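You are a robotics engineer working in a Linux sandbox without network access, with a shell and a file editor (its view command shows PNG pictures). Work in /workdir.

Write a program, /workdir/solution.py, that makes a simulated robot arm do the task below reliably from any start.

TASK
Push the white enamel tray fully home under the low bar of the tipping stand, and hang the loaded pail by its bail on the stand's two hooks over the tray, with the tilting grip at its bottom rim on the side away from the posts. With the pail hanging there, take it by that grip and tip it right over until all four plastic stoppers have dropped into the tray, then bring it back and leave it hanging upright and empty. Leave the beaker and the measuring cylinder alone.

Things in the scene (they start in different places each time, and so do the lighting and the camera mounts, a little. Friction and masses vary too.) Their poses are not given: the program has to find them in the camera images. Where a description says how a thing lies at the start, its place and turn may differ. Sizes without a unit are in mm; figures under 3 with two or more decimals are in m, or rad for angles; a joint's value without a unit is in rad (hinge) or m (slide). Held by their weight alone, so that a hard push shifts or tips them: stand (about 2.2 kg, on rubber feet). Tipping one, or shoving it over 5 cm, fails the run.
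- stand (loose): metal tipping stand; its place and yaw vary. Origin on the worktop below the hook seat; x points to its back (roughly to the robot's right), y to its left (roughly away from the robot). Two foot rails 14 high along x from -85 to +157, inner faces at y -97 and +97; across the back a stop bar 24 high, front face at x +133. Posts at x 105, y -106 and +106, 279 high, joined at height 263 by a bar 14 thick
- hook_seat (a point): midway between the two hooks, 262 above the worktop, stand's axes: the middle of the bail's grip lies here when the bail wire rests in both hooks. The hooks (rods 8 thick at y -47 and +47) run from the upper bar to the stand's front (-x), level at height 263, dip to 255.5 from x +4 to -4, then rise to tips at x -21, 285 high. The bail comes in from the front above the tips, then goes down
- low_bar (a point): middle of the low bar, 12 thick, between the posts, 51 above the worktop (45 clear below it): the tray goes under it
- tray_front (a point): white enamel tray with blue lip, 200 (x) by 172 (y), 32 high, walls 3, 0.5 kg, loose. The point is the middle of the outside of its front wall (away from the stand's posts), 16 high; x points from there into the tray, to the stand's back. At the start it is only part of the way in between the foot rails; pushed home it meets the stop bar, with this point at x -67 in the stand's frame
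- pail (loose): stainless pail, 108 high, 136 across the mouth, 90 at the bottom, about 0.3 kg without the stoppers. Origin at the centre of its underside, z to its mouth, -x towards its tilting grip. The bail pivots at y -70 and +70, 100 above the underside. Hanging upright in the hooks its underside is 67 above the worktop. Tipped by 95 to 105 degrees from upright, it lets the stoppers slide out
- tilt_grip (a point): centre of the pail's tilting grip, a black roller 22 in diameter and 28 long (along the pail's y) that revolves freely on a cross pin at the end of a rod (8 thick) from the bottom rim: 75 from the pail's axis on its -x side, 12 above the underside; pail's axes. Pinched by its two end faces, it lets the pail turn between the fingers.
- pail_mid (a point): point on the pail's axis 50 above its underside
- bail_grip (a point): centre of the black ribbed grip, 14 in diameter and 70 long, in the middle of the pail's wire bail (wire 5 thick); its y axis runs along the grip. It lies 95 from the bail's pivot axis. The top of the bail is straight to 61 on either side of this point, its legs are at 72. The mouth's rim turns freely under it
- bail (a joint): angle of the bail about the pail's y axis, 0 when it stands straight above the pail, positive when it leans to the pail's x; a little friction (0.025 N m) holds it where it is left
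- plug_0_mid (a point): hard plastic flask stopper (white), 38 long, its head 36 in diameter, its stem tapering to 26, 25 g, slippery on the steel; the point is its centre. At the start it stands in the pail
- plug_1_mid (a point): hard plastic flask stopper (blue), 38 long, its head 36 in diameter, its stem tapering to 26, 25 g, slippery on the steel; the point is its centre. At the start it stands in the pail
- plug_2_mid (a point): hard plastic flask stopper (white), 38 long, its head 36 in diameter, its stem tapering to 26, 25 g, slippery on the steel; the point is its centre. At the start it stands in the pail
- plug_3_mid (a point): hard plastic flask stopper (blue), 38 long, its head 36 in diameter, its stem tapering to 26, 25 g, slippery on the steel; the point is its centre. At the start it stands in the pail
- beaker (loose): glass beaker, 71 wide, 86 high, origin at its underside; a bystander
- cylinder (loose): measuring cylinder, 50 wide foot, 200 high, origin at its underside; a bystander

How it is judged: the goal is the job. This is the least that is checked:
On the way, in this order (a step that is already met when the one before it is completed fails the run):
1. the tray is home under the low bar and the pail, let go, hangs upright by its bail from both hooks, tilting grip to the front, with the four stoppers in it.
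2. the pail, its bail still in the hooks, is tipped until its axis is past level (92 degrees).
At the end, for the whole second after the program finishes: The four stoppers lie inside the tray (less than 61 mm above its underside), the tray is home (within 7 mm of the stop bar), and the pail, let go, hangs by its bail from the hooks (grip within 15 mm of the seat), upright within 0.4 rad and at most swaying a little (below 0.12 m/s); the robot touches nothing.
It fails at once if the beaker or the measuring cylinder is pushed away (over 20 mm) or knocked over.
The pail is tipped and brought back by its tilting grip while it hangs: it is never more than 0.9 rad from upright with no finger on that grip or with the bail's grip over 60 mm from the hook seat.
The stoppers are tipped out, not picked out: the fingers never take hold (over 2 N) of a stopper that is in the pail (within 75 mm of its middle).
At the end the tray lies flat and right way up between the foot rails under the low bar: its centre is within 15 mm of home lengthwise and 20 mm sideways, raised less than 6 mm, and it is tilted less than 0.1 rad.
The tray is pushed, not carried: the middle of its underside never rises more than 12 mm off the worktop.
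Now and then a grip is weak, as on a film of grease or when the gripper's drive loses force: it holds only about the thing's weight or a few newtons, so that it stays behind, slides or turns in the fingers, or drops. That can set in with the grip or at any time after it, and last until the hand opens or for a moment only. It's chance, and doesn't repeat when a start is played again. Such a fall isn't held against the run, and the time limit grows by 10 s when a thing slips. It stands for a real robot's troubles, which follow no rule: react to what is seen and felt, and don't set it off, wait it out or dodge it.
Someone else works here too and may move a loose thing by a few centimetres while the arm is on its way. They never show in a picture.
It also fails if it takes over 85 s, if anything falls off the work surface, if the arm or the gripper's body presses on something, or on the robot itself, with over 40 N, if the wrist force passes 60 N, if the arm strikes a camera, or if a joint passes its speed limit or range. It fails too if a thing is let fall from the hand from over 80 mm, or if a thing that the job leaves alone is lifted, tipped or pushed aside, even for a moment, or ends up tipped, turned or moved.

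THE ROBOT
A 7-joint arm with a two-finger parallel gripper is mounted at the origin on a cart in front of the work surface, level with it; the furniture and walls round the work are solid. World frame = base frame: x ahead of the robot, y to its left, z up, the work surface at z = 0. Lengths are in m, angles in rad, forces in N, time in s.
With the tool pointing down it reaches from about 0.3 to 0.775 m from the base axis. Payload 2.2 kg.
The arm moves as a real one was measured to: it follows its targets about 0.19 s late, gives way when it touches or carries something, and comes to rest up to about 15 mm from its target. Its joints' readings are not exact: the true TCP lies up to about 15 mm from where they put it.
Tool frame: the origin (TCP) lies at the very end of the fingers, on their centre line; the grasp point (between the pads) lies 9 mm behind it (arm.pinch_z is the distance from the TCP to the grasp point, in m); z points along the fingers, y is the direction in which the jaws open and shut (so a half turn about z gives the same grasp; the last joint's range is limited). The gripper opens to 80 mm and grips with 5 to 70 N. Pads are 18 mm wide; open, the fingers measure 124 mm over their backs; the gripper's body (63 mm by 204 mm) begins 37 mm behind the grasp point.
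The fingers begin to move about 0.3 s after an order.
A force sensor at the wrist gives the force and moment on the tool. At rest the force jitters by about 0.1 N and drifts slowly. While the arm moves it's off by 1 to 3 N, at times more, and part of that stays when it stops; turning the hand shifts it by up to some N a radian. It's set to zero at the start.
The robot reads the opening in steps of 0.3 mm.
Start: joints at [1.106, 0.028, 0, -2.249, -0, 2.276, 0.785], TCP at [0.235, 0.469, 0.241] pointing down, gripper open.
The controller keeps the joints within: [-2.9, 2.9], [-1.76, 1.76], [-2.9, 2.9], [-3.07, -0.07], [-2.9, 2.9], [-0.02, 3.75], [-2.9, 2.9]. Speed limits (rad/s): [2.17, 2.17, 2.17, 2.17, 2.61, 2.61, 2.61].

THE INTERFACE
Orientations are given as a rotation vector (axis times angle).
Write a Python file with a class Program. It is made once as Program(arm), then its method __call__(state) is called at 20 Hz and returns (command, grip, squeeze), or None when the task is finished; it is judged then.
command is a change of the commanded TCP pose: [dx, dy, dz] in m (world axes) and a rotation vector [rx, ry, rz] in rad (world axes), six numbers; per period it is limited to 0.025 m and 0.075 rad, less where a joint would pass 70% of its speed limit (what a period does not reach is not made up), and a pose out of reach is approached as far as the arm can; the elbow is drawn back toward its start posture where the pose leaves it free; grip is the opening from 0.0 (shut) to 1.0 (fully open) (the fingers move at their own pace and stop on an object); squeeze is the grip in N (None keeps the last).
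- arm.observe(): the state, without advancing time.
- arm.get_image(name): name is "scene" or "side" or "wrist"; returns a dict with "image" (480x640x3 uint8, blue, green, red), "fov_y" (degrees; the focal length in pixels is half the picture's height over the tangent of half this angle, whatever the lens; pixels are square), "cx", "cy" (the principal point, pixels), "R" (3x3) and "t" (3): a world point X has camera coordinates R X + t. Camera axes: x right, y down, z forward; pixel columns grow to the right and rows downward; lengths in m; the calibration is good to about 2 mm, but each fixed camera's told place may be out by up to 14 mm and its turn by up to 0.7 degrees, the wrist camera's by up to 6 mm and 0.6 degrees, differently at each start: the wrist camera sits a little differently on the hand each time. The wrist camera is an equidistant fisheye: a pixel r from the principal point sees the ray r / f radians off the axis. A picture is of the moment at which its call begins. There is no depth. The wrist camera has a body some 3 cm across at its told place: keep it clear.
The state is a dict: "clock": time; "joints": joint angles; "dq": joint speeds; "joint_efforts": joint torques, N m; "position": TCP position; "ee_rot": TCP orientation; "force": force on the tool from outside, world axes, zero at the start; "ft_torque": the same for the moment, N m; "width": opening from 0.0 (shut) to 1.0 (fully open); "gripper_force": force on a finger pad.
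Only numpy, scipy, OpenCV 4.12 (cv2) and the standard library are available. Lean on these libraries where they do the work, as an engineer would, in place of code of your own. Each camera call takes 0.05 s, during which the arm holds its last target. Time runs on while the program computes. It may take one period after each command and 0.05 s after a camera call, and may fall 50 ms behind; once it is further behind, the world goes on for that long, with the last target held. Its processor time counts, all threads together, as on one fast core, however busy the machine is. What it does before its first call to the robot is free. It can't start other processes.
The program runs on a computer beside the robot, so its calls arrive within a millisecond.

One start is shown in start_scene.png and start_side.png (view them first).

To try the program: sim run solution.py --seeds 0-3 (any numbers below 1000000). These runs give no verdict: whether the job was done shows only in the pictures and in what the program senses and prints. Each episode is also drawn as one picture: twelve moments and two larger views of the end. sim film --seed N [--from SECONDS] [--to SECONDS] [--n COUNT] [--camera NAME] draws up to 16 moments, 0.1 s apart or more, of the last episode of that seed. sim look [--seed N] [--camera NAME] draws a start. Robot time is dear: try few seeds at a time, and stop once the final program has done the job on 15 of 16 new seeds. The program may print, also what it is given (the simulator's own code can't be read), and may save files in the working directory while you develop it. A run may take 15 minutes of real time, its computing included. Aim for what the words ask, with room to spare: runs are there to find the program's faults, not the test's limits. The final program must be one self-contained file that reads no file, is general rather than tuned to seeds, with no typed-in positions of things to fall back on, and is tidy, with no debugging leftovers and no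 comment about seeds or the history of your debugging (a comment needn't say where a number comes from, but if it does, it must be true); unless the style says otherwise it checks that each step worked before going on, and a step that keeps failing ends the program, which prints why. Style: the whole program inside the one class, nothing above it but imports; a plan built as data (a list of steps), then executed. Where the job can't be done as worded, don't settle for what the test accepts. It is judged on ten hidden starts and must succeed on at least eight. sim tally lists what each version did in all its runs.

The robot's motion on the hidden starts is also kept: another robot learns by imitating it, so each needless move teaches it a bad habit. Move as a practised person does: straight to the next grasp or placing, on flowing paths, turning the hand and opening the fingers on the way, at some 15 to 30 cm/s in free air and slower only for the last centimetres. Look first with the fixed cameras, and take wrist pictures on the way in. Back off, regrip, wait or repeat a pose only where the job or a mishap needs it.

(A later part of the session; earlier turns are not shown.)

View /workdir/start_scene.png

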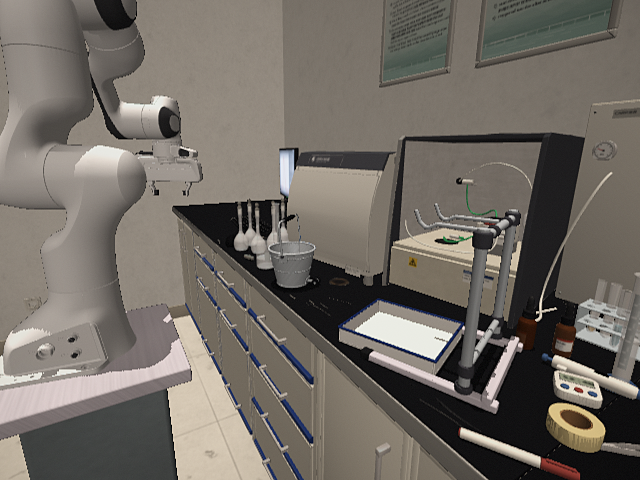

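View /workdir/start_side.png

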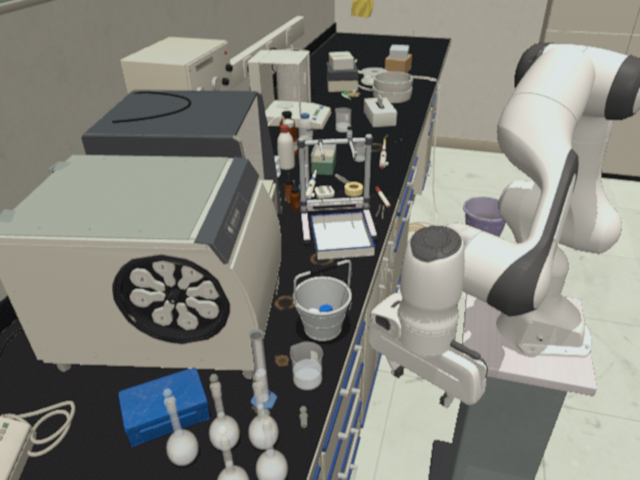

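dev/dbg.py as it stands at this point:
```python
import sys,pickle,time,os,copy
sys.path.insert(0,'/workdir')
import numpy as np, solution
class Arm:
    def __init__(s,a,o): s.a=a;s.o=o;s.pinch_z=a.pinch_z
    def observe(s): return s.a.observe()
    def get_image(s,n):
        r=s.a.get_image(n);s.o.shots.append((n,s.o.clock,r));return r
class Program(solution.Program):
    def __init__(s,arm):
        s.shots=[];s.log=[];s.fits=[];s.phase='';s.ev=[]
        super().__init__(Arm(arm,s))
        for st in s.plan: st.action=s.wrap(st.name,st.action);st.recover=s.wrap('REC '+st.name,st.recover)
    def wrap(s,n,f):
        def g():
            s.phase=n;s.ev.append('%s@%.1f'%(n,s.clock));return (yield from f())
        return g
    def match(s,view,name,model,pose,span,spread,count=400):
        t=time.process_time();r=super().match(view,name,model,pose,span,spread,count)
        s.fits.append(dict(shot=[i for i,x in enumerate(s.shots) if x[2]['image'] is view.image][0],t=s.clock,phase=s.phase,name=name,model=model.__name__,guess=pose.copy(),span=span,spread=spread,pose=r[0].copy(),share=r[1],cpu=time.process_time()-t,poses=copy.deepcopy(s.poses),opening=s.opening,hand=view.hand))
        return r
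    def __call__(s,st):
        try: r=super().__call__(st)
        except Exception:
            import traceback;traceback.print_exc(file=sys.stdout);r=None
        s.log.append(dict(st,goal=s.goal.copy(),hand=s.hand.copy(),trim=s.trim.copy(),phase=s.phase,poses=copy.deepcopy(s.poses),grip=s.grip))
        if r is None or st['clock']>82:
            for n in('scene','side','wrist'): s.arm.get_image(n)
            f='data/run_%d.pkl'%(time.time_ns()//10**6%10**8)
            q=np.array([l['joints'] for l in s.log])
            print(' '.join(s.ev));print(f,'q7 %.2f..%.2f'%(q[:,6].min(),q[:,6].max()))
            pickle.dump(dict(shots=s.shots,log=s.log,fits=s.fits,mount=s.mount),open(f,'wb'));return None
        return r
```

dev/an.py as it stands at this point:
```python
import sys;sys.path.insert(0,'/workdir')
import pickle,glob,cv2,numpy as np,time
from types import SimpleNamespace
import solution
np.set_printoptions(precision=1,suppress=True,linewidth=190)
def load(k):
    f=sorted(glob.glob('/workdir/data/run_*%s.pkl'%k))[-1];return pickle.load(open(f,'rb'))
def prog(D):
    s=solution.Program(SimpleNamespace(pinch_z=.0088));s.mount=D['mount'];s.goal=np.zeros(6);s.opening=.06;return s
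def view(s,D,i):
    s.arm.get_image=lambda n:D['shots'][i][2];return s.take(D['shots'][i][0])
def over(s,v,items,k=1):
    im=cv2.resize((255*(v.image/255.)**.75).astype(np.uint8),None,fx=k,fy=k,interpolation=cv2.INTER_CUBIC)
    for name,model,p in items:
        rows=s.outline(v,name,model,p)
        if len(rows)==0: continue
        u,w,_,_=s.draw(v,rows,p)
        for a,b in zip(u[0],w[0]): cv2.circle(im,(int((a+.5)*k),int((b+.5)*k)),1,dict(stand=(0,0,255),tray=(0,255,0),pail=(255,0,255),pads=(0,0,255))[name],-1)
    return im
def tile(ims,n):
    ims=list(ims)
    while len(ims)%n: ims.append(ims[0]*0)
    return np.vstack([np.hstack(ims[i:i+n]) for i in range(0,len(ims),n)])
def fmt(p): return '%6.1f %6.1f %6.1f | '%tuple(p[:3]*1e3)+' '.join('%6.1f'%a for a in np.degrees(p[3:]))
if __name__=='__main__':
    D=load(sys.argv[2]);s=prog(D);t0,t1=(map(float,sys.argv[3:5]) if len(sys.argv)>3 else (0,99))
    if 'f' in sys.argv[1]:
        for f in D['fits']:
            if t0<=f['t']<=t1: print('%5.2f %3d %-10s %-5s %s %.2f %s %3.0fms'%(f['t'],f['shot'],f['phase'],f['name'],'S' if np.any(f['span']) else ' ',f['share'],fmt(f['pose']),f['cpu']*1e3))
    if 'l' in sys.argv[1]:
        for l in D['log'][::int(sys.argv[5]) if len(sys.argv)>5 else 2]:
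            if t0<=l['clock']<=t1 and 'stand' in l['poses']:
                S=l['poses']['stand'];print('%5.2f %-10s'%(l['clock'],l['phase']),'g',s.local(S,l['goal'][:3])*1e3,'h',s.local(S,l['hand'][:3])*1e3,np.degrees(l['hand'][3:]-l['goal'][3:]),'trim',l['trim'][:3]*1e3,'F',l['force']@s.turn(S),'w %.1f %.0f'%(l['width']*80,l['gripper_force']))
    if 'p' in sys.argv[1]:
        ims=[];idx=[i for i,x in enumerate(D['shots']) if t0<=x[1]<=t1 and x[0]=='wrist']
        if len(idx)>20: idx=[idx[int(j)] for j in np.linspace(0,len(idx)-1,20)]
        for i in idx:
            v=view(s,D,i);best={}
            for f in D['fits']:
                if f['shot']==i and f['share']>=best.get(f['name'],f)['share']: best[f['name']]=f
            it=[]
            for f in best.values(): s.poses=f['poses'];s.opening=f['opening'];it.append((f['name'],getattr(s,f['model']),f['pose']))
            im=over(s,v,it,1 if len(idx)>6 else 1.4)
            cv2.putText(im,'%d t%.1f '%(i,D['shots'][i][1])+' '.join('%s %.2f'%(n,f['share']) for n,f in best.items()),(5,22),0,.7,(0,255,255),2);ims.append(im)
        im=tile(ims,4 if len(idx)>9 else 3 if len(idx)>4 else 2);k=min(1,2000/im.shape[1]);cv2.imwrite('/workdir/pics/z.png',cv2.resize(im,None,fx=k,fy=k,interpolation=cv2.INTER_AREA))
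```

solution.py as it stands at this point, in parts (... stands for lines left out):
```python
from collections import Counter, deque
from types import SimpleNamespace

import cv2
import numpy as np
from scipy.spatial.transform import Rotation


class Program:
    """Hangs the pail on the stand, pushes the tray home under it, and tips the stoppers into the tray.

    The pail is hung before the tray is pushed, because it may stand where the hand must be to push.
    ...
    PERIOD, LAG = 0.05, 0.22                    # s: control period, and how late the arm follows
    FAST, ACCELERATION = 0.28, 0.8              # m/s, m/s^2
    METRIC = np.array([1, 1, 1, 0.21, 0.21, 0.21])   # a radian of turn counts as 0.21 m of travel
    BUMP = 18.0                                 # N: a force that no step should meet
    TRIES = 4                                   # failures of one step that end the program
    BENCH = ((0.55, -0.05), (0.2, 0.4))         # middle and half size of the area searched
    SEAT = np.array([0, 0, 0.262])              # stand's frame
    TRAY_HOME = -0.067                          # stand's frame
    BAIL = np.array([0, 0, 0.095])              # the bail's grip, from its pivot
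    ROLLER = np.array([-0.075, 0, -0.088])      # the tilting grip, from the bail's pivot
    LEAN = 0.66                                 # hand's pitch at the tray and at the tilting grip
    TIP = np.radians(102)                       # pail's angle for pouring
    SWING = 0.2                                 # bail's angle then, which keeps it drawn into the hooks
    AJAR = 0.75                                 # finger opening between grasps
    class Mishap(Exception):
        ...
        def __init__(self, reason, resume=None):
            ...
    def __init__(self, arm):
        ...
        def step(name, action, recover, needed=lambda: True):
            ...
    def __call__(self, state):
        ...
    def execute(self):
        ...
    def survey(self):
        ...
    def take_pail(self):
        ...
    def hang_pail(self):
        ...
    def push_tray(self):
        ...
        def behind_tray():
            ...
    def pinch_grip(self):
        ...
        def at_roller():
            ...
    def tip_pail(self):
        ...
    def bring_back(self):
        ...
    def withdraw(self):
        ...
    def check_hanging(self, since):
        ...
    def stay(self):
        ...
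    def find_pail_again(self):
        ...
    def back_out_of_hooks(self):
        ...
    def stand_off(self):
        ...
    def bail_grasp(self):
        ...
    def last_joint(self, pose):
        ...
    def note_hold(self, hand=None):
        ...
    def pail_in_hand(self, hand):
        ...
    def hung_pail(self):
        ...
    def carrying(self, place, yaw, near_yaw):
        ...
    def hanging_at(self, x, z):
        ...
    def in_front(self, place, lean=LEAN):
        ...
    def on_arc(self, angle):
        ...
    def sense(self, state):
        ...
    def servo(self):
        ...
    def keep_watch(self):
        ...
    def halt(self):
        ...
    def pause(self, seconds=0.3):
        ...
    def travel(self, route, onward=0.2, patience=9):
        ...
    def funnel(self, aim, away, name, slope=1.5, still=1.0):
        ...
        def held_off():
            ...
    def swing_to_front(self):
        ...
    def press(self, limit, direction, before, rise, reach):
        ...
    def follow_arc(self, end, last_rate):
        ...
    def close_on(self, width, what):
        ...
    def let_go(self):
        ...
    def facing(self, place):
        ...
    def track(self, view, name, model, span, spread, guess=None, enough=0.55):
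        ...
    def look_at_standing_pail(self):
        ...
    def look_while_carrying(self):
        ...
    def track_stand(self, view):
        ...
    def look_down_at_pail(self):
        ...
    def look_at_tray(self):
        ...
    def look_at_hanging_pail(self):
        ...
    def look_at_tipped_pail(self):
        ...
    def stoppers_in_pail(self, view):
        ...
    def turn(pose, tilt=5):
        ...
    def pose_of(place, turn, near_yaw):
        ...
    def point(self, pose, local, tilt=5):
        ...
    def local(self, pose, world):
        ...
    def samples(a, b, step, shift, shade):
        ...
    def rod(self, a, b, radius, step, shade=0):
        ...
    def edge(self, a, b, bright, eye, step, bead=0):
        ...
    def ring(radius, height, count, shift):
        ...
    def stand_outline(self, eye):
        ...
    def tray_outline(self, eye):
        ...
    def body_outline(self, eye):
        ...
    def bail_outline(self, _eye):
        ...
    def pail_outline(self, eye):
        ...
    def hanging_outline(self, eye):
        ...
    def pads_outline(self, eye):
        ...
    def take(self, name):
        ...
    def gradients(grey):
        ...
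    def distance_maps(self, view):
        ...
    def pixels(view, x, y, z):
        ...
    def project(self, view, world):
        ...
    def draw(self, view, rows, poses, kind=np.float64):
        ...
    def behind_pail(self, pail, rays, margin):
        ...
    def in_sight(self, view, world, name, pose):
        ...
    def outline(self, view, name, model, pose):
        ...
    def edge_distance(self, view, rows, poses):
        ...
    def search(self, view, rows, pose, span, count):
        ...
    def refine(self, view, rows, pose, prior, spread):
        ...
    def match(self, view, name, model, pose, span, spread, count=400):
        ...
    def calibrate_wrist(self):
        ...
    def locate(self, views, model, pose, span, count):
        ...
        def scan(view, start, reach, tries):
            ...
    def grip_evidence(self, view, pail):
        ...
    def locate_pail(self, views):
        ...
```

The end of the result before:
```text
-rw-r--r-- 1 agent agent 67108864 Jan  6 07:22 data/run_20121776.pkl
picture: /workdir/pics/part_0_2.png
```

```bash
cd /workdir; python3 - <<'E'
s=open('dev/dbg.py').read()
s=s.replace("            pickle.dump(","            import cv2\n            for x in s.shots: x[2]['image']=cv2.imencode('.jpg',x[2]['image'],[1,96,cv2.IMWRITE_JPEG_SAMPLING_FACTOR,cv2.IMWRITE_JPEG_SAMPLING_FACTOR_444])[1]\n            pickle.dump(")
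open('dev/dbg.py','w').write(s)
s=open('dev/an.py').read()
s=s.replace("return pickle.load(open(f,'rb'))","D=pickle.load(open(f,'rb'))\n    for x in D['shots']: x[2]['image']=cv2.imdecode(x[2]['image'],1)\n    return D")
open('dev/an.py','w').write(s)
E
sim run dev/dbg.py --seeds 2; python3 dev/an.py fp '' 0 13;  python3 dev/an.py l '' 0 13 3
```

View /workdir/pics/z.png

```text
seed 2: ran (34.23 s, 0.38 s of it while the program computed)
  peaks (forces smoothed over 0.04 s; joint_speed as a share of its limit): {'wrist_N': 15.53, 'joint_speed': 0.54}
  printed:
    12.1 s, push tray: the hand met 21 N
    28.6 s, tip pail: the pail's angle is not confirmed; looking into it afterwards
    survey@0.0 take pail@0.5 hang pail@4.5 push tray@9.1 REC push tray@12.1 push tray@13.2 pinch grip@16.6 tip pail@23.2 bring back@28.6 withdraw@30.9
    data/run_20554055.pkl q7 -1.23..1.18
seed 2 drawn, picture: /workdir/pics/film_20_2.png
1 run
 0.00   0 survey     pads  S 0.84  235.9  465.1  250.1 |   63.3   -0.0   -0.1    0.0  28ms
 0.00   1 survey     pail    0.90  485.3  136.6  100.7 |    0.0    0.0   -0.0    0.0   8ms
 0.00   2 survey     pail    0.86  467.9  125.4   99.9 |    0.0   -0.0   -0.0    0.0   8ms
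 1.79   3 take pail  pail  S 0.82  483.0  107.4  110.8 |  265.0    0.9    0.1   -3.8  36ms
 2.09   4 take pail  pail    0.67  482.2  106.8  110.7 |  265.1    1.1    0.1   -3.4   8ms
 2.09   4 take pail  pail  S 0.67  482.2  106.8  110.7 |  265.1    1.1    0.1   -3.4  28ms
 2.39   5 take pail  pail    0.53  481.9  104.0  107.0 |  263.1    1.5    0.0   -1.4   8ms
 2.39   5 take pail  pail  S 0.47  480.3   98.0  103.9 |  264.7    1.3    0.7   -4.3  44ms
 2.69   6 take pail  pail    0.58  480.7  102.5  105.7 |  265.1    1.9   -0.1   -5.3   8ms
 2.69   6 take pail  pail  S 0.70  475.9  103.0   94.7 |  261.3    1.3    0.1    2.0  24ms
 2.99   7 take pail  pail    0.82  479.8  103.2  103.7 |  261.6    1.0   -0.1   -0.4  12ms
 3.29   8 take pail  pail    0.78  478.7  104.9  103.1 |  261.9    0.9   -0.3   -0.2  12ms
 3.29   8 take pail  pail  S 0.60  475.8  101.7   95.8 |  261.7    0.9   -0.2   -1.8  32ms
 3.59   9 take pail  pail    0.85  478.4  105.8  103.1 |  262.0    0.9   -0.6   -0.2   8ms
 3.89  10 take pail  pail    0.81  478.4  106.0  103.1 |  262.0    1.0   -0.8   -0.1   8ms
 4.19  11 take pail  pail    0.87  478.4  106.2  103.4 |  261.7    1.1   -0.9   -0.1  12ms
 4.49  12 take pail  pail    0.88  478.4  106.2  103.3 |  261.8    1.2   -1.0    0.5  12ms
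 5.64  13 hang pail  pail    0.91  511.7  -22.5  187.1 |  -91.1    0.6   -0.5    1.1  11ms
 5.64  13 hang pail  stand S 0.93  576.7 -291.1   12.5 |  -81.6   -0.0   -0.0    0.0  24ms
 5.94  14 hang pail  pail    0.80  528.1  -91.6  199.5 |  -86.9    0.4   -3.1    0.1  16ms
 5.94  14 hang pail  stand   0.86  574.0 -292.6   13.1 |  -81.4    0.0   -0.0    0.0  12ms
 6.24  15 hang pail  pail    0.76  543.3 -154.5  213.2 |  -83.9    0.0   -3.8   -0.4  12ms
 6.24  15 hang pail  pail  S 0.80  542.5 -154.0  212.8 |  -83.6    0.7   -5.0    0.1  66ms
 6.24  15 hang pail  stand   0.79  571.3 -293.2   12.4 |  -81.6    0.0   -0.0    0.0  12ms
 6.24  15 hang pail  stand S 0.79  571.4 -293.5   12.1 |  -81.7    0.1   -0.0    0.0  24ms
 6.54  16 hang pail  pail    0.80  553.5 -198.2  221.5 |  -82.3    0.2   -3.7   -0.6  20ms
 6.54  16 hang pail  stand   0.71  569.5 -293.4   10.1 |  -81.5   -0.1   -0.1    0.0  20ms
 6.54  16 hang pail  stand S 0.69  569.5 -293.3    9.8 |  -81.5   -0.1   -0.1    0.0  64ms
 6.84  17 hang pail  pail    0.80  559.2 -234.7  221.9 |  -82.0   -0.1   -3.5   -0.7  20ms
 6.84  17 hang pail  stand   0.63  568.4 -294.7    9.3 |  -81.5   -0.3   -0.1    0.0  24ms
 6.84  17 hang pail  stand S 0.60  568.6 -294.6    8.9 |  -81.8   -0.3   -0.1    0.0  52ms
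 7.14  18 hang pail  pail    0.81  563.5 -271.8  221.8 |  -81.6   -0.3   -3.4   -0.6  22ms
 7.14  18 hang pail  stand   0.57  567.1 -294.6    8.1 |  -81.5   -0.4   -0.2    0.0  22ms
 7.14  18 hang pail  stand S 0.67  566.4 -290.6    7.4 |  -81.6   -0.4   -0.2    0.0  35ms
 7.44  19 hang pail  pail    0.78  566.6 -291.9  213.9 |  -81.4   -0.3   -3.0   -0.3  16ms
 7.44  19 hang pail  pail  S 0.78  566.6 -291.9  213.9 |  -81.4   -0.3   -3.0   -0.3  60ms
 7.44  19 hang pail  stand   0.59  565.7 -290.3    6.4 |  -81.5   -0.5   -0.2    0.0  20ms
 7.44  19 hang pail  stand S 0.59  565.7 -290.3    6.4 |  -81.5   -0.5   -0.2    0.0  40ms
 8.79  20 hang pail  pail    0.59  565.3 -290.0  169.9 |  -81.0    0.4   -7.6    1.2  16ms
 8.79  20 hang pail  pail  S 0.60  569.1 -295.1  168.0 |  -81.0   -0.1   -4.8   -1.8  48ms
 8.79  20 hang pail  stand   0.58  566.5 -289.4    6.4 |  -81.4   -0.4   -0.2    0.0  20ms
 8.79  20 hang pail  stand S 0.64  567.1 -292.6    7.4 |  -81.5   -0.5   -0.2    0.0  40ms
 9.09  21 hang pail  pail    0.41  568.8 -293.9  170.9 |  -81.6    0.1    0.9   -1.5  16ms
 9.09  21 hang pail  pail  S 0.65  571.6 -300.8  168.9 |  -81.5    0.1   -6.3   -5.5  48ms
 9.09  21 hang pail  stand   0.66  567.1 -293.0    8.9 |  -81.3   -0.6   -0.2    0.0  20ms
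 9.09  21 hang pail  stand S 0.66  567.1 -293.0    8.9 |  -81.3   -0.6   -0.2    0.0  32ms
10.14  22 push tray  tray  S 0.67  557.0 -158.6  -13.3 |  -83.1   -0.0   -0.0    0.0  36ms
10.14  22 push tray  stand   0.56  569.5 -291.7   11.4 |  -81.3   -0.4   -0.2    0.0  16ms
10.14  22 push tray  stand S 0.59  569.9 -292.3   15.6 |  -81.6   -0.5   -0.2    0.0  39ms
10.44  23 push tray  tray    0.92  558.2 -162.0  -16.8 |  -83.1   -0.0   -0.0    0.0  16ms
10.44  23 push tray  stand   0.71  572.7 -291.0   16.4 |  -81.9   -0.5   -0.2    0.0  20ms
10.44  23 push tray  stand S 0.71  572.7 -290.2   17.7 |  -81.9   -0.4   -0.2    0.0  51ms
10.74  24 push tray  tray    0.86  560.4 -164.3  -17.9 |  -82.9   -0.0   -0.0    0.0  20ms
10.74  24 push tray  stand   0.63  575.2 -288.1   15.8 |  -82.1   -0.4   -0.2    0.0  22ms
10.74  24 push tray  stand S 0.64  575.6 -287.2   15.6 |  -82.5   -0.4   -0.2    0.0  44ms
11.04  25 push tray  tray    0.83  562.8 -164.8  -17.8 |  -82.8   -0.0   -0.0    0.0  12ms
11.04  25 push tray  stand   0.55  577.0 -285.5   13.2 |  -81.8   -0.4   -0.3    0.0  12ms
11.04  25 push tray  stand S 0.50  577.1 -284.5   14.3 |  -81.9   -0.4   -0.2    0.0  48ms
11.34  26 push tray  tray    0.46  564.3 -167.2  -18.3 |  -82.9   -0.0   -0.1    0.0  12ms
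11.34  26 push tray  tray  S 0.52  564.6 -170.7  -18.5 |  -82.8   -0.0   -0.1    0.0  44ms
11.34  26 push tray  stand   0.37  574.8 -282.7   11.3 |  -82.2   -0.4   -0.3    0.0  16ms
11.34  26 push tray  stand S 0.38  574.9 -281.3   12.1 |  -82.3   -0.4   -0.3    0.0  24ms
11.64  27 push tray  tray    0.26  564.6 -164.6  -18.3 |  -83.0   -0.0   -0.0    0.0  11ms
11.64  27 push tray  tray  S 0.61  553.3 -171.1   -8.1 |  -83.0    0.0   -0.0    0.0  36ms
11.64  27 push tray  stand   0.30  575.4 -285.2    9.9 |  -82.0   -0.4   -0.3    0.0  16ms
11.64  27 push tray  stand S 0.00  577.0 -285.5   13.2 |  -81.8   -0.4   -0.3    0.0  20ms
 0.00 survey     g [-779.3 -220.7  250.8] h [-779.3 -220.7  250.8] [0. 0. 0.] trim [0. 0. 0.] F [0. 0. 0.] w 80.0 0
 0.59 take pail  g [-770.4 -216.1  251.7] h [-779.3 -220.6  250.8] [ 1.8  0.1 -0. ] trim [ 0.2 -0.3  0. ] F [ 0.1 -0.1 -0. ] w 80.0 0
 0.74 take pail  g [-748.  -204.7  254.1] h [-777.4 -218.1  250.7] [ 5.8  0.2 -0. ] trim [ 0.2 -0.7  0.1] F [-0.6 -0.6  0.1] w 80.0 0
 0.89 take pail  g [-716.8 -188.8  257.5] h [-766.5 -207.7  250. ] [9.3 0.5 0.1] trim [ 0.  -1.4  0.3] F [-0.4 -0.1  0.5] w 73.9 0
 1.04 take pail  g [-685.5 -172.9  260.8] h [-741.3 -190.5  250.6] [10.3  0.7  0.3] trim [-0.2 -2.2  0.7] F [-0.3 -0.4  0.3] w 61.6 0
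 1.19 take pail  g [-654.2 -157.   264.2] h [-708.4 -171.6  254.3] [10.3  0.9  0.2] trim [-0.7 -2.9  1.1] F [ 0.8 -0.7  0.5] w 60.1 0
 1.34 take pail  g [-623.  -141.1  267.6] h [-675.  -154.9  258.8] [10.2  0.9 -0.1] trim [-1.3 -3.5  1.4] F [ 0.7  0.1 -0.9] w 60.1 0
 1.49 take pail  g [-591.7 -125.2  270.9] h [-642.2 -140.4  263.1] [10.2  0.9 -0.2] trim [-1.9 -4.   1.7] F [ 0.5  0.5 -0.6] w 60.1 0
 1.64 take pail  g [-560.4 -109.3  274.3] h [-609.7 -126.1  267.1] [10.1  0.9 -0.2] trim [-2.4 -4.4  1.8] F [ 0.5  0.3 -0.3] w 60.1 0
 1.79 take pail  g [-528.2  -93.5  278.3] h [-577.2 -111.4  270.9] [ 9.6  1.  -0.1] trim [-2.8 -4.6  2. ] F [ 0.3 -0.5 -0.4] w 60.1 0
 1.99 take pail  g [-493.6  -78.3  283.8] h [-537.9  -94.5  274.8] [7.2 1.2 0. ] trim [-2.9 -4.9  2.1] F [-0.4 -0.8 -0.5] w 60.1 0
 2.19 take pail  g [-458.8  -63.4  289.4] h [-499.2  -80.7  278.4] [6.  1.  0.1] trim [-3.  -5.1  2.5] F [ 0.  -0.1  0.2] w 60.1 0
 2.34 take pail  g [-428.8  -50.8  292.4] h [-470.9  -70.4  283. ] [6.3 1.  0.2] trim [-2.7 -5.3  2.9] F [-0.1 -0.2 -0.2] w 60.1 0
 2.54 take pail  g [-405.7  -41.1  281.1] h [-432.7  -56.8  291.3] [ 4.3  1.1 -0.1] trim [-2.4 -5.3  3.1] F [1.  0.1 0.6] w 60.1 0
 2.69 take pail  g [-391.8  -36.3  258.4] h [-411.6  -51.3  291.6] [ 3.4  0.8 -0.1] trim [-1.8 -5.1  2.8] F [ 0.4 -0.5  0.9] w 60.1 0
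 2.89 take pail  g [-384.1  -39.5  236.2] h [-390.6  -46.2  275.3] [ 2.7 -2.4  0.7] trim [-0.9 -4.7  1.8] F [-0.1 -1.1 -0.1] w 60.1 0
 3.09 take pail  g [-381.6  -39.8  216.7] h [-380.3  -40.2  248.2] [ 1.3 -2.3  0.1] trim [-0.5 -4.2  0.5] F [ 0.1  0.3 -0.3] w 60.1 0
 3.24 take pail  g [-381.2  -38.7  205.5] h [-375.9  -41.5  228.3] [ 0.3 -1.5  0.2] trim [-0.5 -3.6 -0.4] F [ 1.  -0.4 -0.5] w 60.1 0
 3.44 take pail  g [-382.3  -38.8  199.5] h [-374.5  -41.3  210.7] [-0.6 -1.4  0.2] trim [-0.3 -2.3 -1.3] F [ 0.3 -0.5 -0. ] w 60.1 0
 3.59 take pail  g [-382.5  -38.8  198.2] h [-376.5  -40.2  203.9] [-0.8 -1.2  0.3] trim [-0.  -0.5 -2.1] F [ 0.6 -0.1  0.2] w 60.1 0
 3.79 take pail  g [-382.5  -38.8  198.2] h [-379.6  -39.2  199.1] [-0.9 -1.   0.3] trim [ 0.   0.7 -2.7] F [ 0.2 -0.5  0.1] w 60.1 0
 3.99 take pail  g [-382.5  -38.8  198.2] h [-381.4  -38.4  198.4] [-0.7 -0.5  0.2] trim [-0.1  1.4 -2.8] F [ 0.2 -0.2  0. ] w 49.3 0
 4.14 take pail  g [-382.5  -38.8  198.2] h [-381.9  -38.1  198.3] [-0.5 -0.3  0.1] trim [-0.4  1.7 -2.8] F [ 0.4 -0.5  0.3] w 34.4 0
 4.34 take pail  g [-382.5  -38.8  198.2] h [-382.2  -38.1  197.9] [-0.2 -0.1  0.1] trim [-0.6  1.8 -2.7] F [0.2 0.  0.4] w 14.6 0
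 4.49 hang pail  g [-382.5  -38.7  200.2] h [-382.2  -38.1  197.9] [-0.1 -0.   0. ] trim [-0.9  1.8 -2.6] F [ 0.2 -0.7  1.8] w 13.1 40
 4.69 hang pail  g [-382.5  -37.8  218.1] h [-382.2  -38.1  197.9] [-0.   0.2 -0.3] trim [-1.2  1.9 -2.3] F [ 0.5 -0.7  2.2] w 13.1 40
 4.84 hang pail  g [-377.2  -35.9  245.4] h [-382.4  -37.9  198.5] [-0.3  0.5 -0.9] trim [-1.3  1.9 -0.8] F [ 0.   0.1 -5.1] w 13.1 40
 4.99 hang pail  g [-356.5  -32.6  264.3] h [-382.2  -37.5  209.9] [-1.4  0.5 -0.6] trim [-1.3  1.9  1.2] F [-0.5 -1.2 -6.8] w 13.1 40
 5.14 hang pail  g [-320.9  -27.9  273.8] h [-373.3  -33.7  235.6] [-2.8  0.7 -0.2] trim [-1.3  1.5  3.3] F [-0.8 -0.8 -4.2] w 13.1 40
 5.29 hang pail  g [-280.5  -22.9  279.9] h [-347.8  -28.9  258.8] [-3.7  1.1 -0.5] trim [-1.3  0.9  4.6] F [-1.9 -0.4 -3.9] w 13.1 40
 5.44 hang pail  g [-240.2  -17.8  286. ] h [-306.8  -25.7  270.9] [-4.1  1.3 -0.7] trim [-1.2  0.2  5.2] F [-0.4 -0.3 -4.1] w 13.1 40
 5.59 hang pail  g [-199.8  -12.8  292.2] h [-262.9  -25.   279.3] [-4.3  1.3 -0.9] trim [-0.9 -0.1  5.5] F [-0.6 -1.1 -4.2] w 13.1 40
 5.79 hang pail  g [-184.    -8.7  288.4] h [-234.7  -22.1  276.4] [-3.1  0.8 -0.9] trim [-0.3 -0.3  5.7] F [ 1.  -0.1 -4.7] w 13.1 40
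 5.94 hang pail  g [-147.2   -2.   296.2] h [-205.3  -15.   281.5] [-2.8  0.2 -0.7] trim [ 0.5 -0.7  6. ] F [-0.2 -0.8 -4.9] w 13.1 40
 6.14 hang pail  g [-117.8   -0.5  302.7] h [-160.7  -10.4  291.4] [-2.  -0.4 -0.4] trim [ 1.2 -1.1  6.2] F [ 0.6 -0.5 -4.5] w 13.1 40
 6.34 hang pail  g [-95.2   2.4 305.6] h [-123.8   -4.9  300.3] [-0.7 -0.4 -0.3] trim [ 1.9 -1.4  6.5] F [ 0.4 -0.2 -4.3] w 13.1 40
 6.49 hang pail  g [-72.7   2.5 306.4] h [-103.3   -3.1  303.8] [-0.2 -0.3 -0.3] trim [ 2.6 -1.7  6.7] F [ 0.3 -0.1 -4. ] w 13.1 40
 6.69 hang pail  g [-50.    2.8 308.5] h [-78.   -0.8 307.2] [-0.1 -0.5 -0.1] trim [ 3.2 -1.8  6.9] F [ 0.6 -0.2 -4.9] w 13.1 40
 6.84 hang pail  g [-28.3   2.2 309. ] h [-61.   -0.4 307.9] [-0.1 -0.6  0.1] trim [ 3.8 -2.   7.1] F [-0.2  0.4 -4.2] w 13.1 40
 7.04 hang pail  g [-12.    1.5 308.5] h [-35.   -1.2 307.8] [-0.2 -0.5  0.2] trim [ 4.2 -2.2  7.2] F [ 0.1 -0.3 -4.5] w 13.1 40
 7.24 hang pail  g [  0.1   2.1 299.3] h [ -8.8  -0.3 308.9] [-0.  -0.5  0.3] trim [ 4.7 -2.3  7.4] F [ 1.2 -0.3 -3.9] w 13.1 40
 7.39 hang pail  g [  0.1   1.6 281.7] h [  0.7   0.1 304.8] [ 0.1 -0.4  0.3] trim [ 5.1 -2.   7.3] F [ 0.8 -0.3 -3.6] w 13.1 40
 7.59 hang pail  g [  0.3   1.5 273. ] h [  1.9  -0.1 288.9] [0.2 0.5 1.3] trim [ 5.4 -1.7  6.9] F [ 0.4 -0.3 -4.2] w 13.1 40
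 7.74 hang pail  g [  0.2   1.5 267.4] h [  1.7   2.3 278. ] [0.3 0.7 1.6] trim [ 5.4 -1.4  6.3] F [ 0.3 -0.2 -4.9] w 13.1 40
 7.89 hang pail  g [  0.2   1.4 264.4] h [  2.1   4.6 270.2] [0.4 0.6 1.3] trim [ 4.9 -1.2  6.1] F [ 0.7 -0.3 -4.7] w 13.1 40
 8.04 hang pail  g [  0.2   1.4 261.7] h [  2.3   4.9 265.2] [0.4 0.6 0.9] trim [ 4.9 -1.2  6.1] F [ 0.  -0.1 -4.4] w 13.1 40
 8.19 hang pail  g [  0.1   1.4 259. ] h [  2.1   4.6 262.5] [0.4 0.7 0.8] trim [ 4.9 -1.2  6.1] F [ 0.3 -0.  -4.3] w 13.1 40
 8.34 hang pail  g [  0.1   1.3 260.8] h [  2.1   4.7 261.8] [0.4 0.9 0.6] trim [ 4.5 -1.   5.9] F [-0.8 -2.3  0.3] w 13.1 40
 8.49 hang pail  g [  0.1   1.3 260.8] h [  2.1   4.7 261.9] [0.3 1.  0.5] trim [ 3.2 -0.5  4.7] F [-0.5 -2.  -1.1] w 13.1 40
 8.64 hang pail  g [  0.1   1.3 260.8] h [  2.2   4.8 261.8] [0.3 1.1 0.3] trim [1.8 0.  4.2] F [-0.4 -2.7 -0.2] w 13.1 40
 8.79 hang pail  g [ -2.3  -0.1 265.8] h [  0.4   5.6 261.6] [ 0.4  0.8 -0.5] trim [-0.2  0.7  3.6] F [ 0.6 -0.   0.3] w 23.6 0
 8.99 hang pail  g [ -2.2  -0.3 289.8] h [ -0.2   5.7 263.4] [ 0.6  0.5 -0.8] trim [-2.3  1.2  3.2] F [ 0.2 -0.6 -0.4] w 43.5 0
 9.19 push tray  g [ -4.8  -0.7 314.5] h [ -0.1   5.1 277.9] [-0.5 -0.4 -1.7] trim [-3.4  1.5  3.7] F [ 0.2  0.3 -1. ] w 59.1 0
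 9.34 push tray  g [-14.1  -0.8 328.6] h [ -2.9   2.2 299.7] [-4.2 -0.6 -2.9] trim [-3.8  1.5  4.7] F [ 0.2 -0.   0.4] w 59.8 0
 9.49 push tray  g [-30.1  -0.8 329.9] h [ -9.8   0.1 321.5] [-9.5 -0.7 -4. ] trim [-3.9  1.4  5.2] F [ 1.  -0.3  0.4] w 60.1 0
 9.64 push tray  g [-50.9  -0.7 320.1] h [-22.7  -0.  333.3] [-13.7  -0.8  -5. ] trim [-4.   1.3  5.1] F [ 1.4 -0.   0.9] w 60.1 0
 9.79 push tray  g [-72.2  -0.5 309.3] h [-38.3   2.9 331.5] [-15.4  -0.9  -5.3] trim [-4.2  1.4  4.7] F [ 1.2 -0.4  0.7] w 60.1 0
 9.94 push tray  g [-93.5  -0.4 298.6] h [-58.4   5.2 318.7] [-15.7  -0.7  -4.9] trim [-4.7  1.6  4.3] F [ 1.3 -0.2 -0.4] w 60.1 0
10.09 push tray  g [-114.7   -0.2  287.8] h [-81.3   4.8 305.3] [-15.8   0.1  -4.2] trim [-5.1  1.8  4.1] F [0.9 0.5 0.3] w 60.1 0
10.29 push tray  g [-134.7   -3.2  268.9] h [-109.9    2.1  284.7] [-13.4   0.4  -3.6] trim [-5.5  1.8  4. ] F [ 0.2  0.4 -0.7] w 60.1 0
10.44 push tray  g [-145.1   -5.7  244.6] h [-124.8   -1.8  275.9] [-13.2   0.2  -5.3] trim [-6.   2.   3.7] F [0.3 0.2 0.5] w 60.1 0
10.64 push tray  g [-149.9   -4.   214.1] h [-142.9   -3.5  256.8] [-10.4  -0.   -6.3] trim [-6.2  2.1  3.3] F [-0.5  0.6 -0.1] w 60.1 0
10.84 push tray  g [-151.4   -5.1  183.8] h [-147.4  -10.3  228.6] [-7.9 -0.4 -5.5] trim [-6.2  2.   2.6] F [ 0.5 -0.2 -0.2] w 60.1 0
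10.99 push tray  g [-154.4   -2.9  148.6] h [-151.9  -11.6  204.1] [-7.1  0.  -5.7] trim [-5.8  2.   1.6] F [0.2 0.4 0.5] w 60.1 0
11.19 push tray  g [-153.9   -2.   115.8] h [-153.9  -11.6  167.9] [-4.1  0.1 -3.4] trim [-5.3  1.9  0.7] F [-0.3 -0.6  0.1] w 60.1 0
11.34 push tray  g [-155.1   -0.4   83.4] h [-155.9  -10.2  139.3] [-3.   0.2 -2.7] trim [-4.6  1.8 -0.4] F [-0.4 -0.3 -0.1] w 60.1 0
11.54 push tray  g [-155.9    0.6   56. ] h [-158.2  -11.2   98.9] [-1.5  0.4 -1.7] trim [-3.8  1.6 -1.2] F [ 0.3  0.  -0.1] w 60.1 0
11.74 push tray  g [-154.3   -0.9   37.5] h [-159.5  -11.8   66. ] [-0.4  0.5 -0.9] trim [-2.5  1.4 -2. ] F [-0.7  0.1 -0.1] w 60.1 0
11.89 push tray  g [-150.6   -2.6   26. ] h [-159.2  -10.8   47.3] [-0.1  0.6 -0.5] trim [-1.2  1.2 -2.8] F [-0.   0.1 -0.2] w 60.1 0
12.04 push tray  g [-135.2   -2.3   23.3] h [-156.1  -10.4   33.6] [ 0.3  0.5 -0.1] trim [ 0.7  0.7 -3.5] F [-0.5 -0.  -0.4] w 60.1 0
12.19 REC push tray g [-156.6   -8.1   29. ] h [-150.1   -9.1   27.2] [ 0.1 -0.1  0. ] trim [ 1.1  1.3 -3.5] F [-6.2 -2.3  3.4] w 60.1 3
12.34 REC push tray g [-175.3   -2.    37.1] h [-149.3   -7.7   27.6] [0.5 0.  0.1] trim [ 0.4  2.9 -3.4] F [ 0.9 -0.1 -0.1] w 60.1 0
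12.49 REC push tray g [-185.2    1.3   57.3] h [-162.8   -2.3   27.8] [ 1.6 -0.1  0. ] trim [-0.2  3.5 -2.9] F [ 1.2 -0.1 -0.6] w 60.1 0
12.64 REC push tray g [-184.4    1.    86.6] h [-180.3    4.9   34.3] [ 1.7 -0.6  0.1] trim [-0.6  3.7 -1.9] F [-0.5 -0.5 -0.4] w 60.1 0
12.79 REC push tray g [-182.8    0.5  113.7] h [-187.4   11.9   56.3] [ 1.2 -1.2  0.8] trim [-1.4  3.5 -0.4] F [-1.3  0.6 -0.5] w 60.1 0
12.94 REC push tray g [-181.9    0.2  129. ] h [-184.8   14.7   88.2] [ 0.8 -1.5  1.1] trim [-2.5  3.2  0.9] F [-0.   0.3  0.4] w 60.1 0
```

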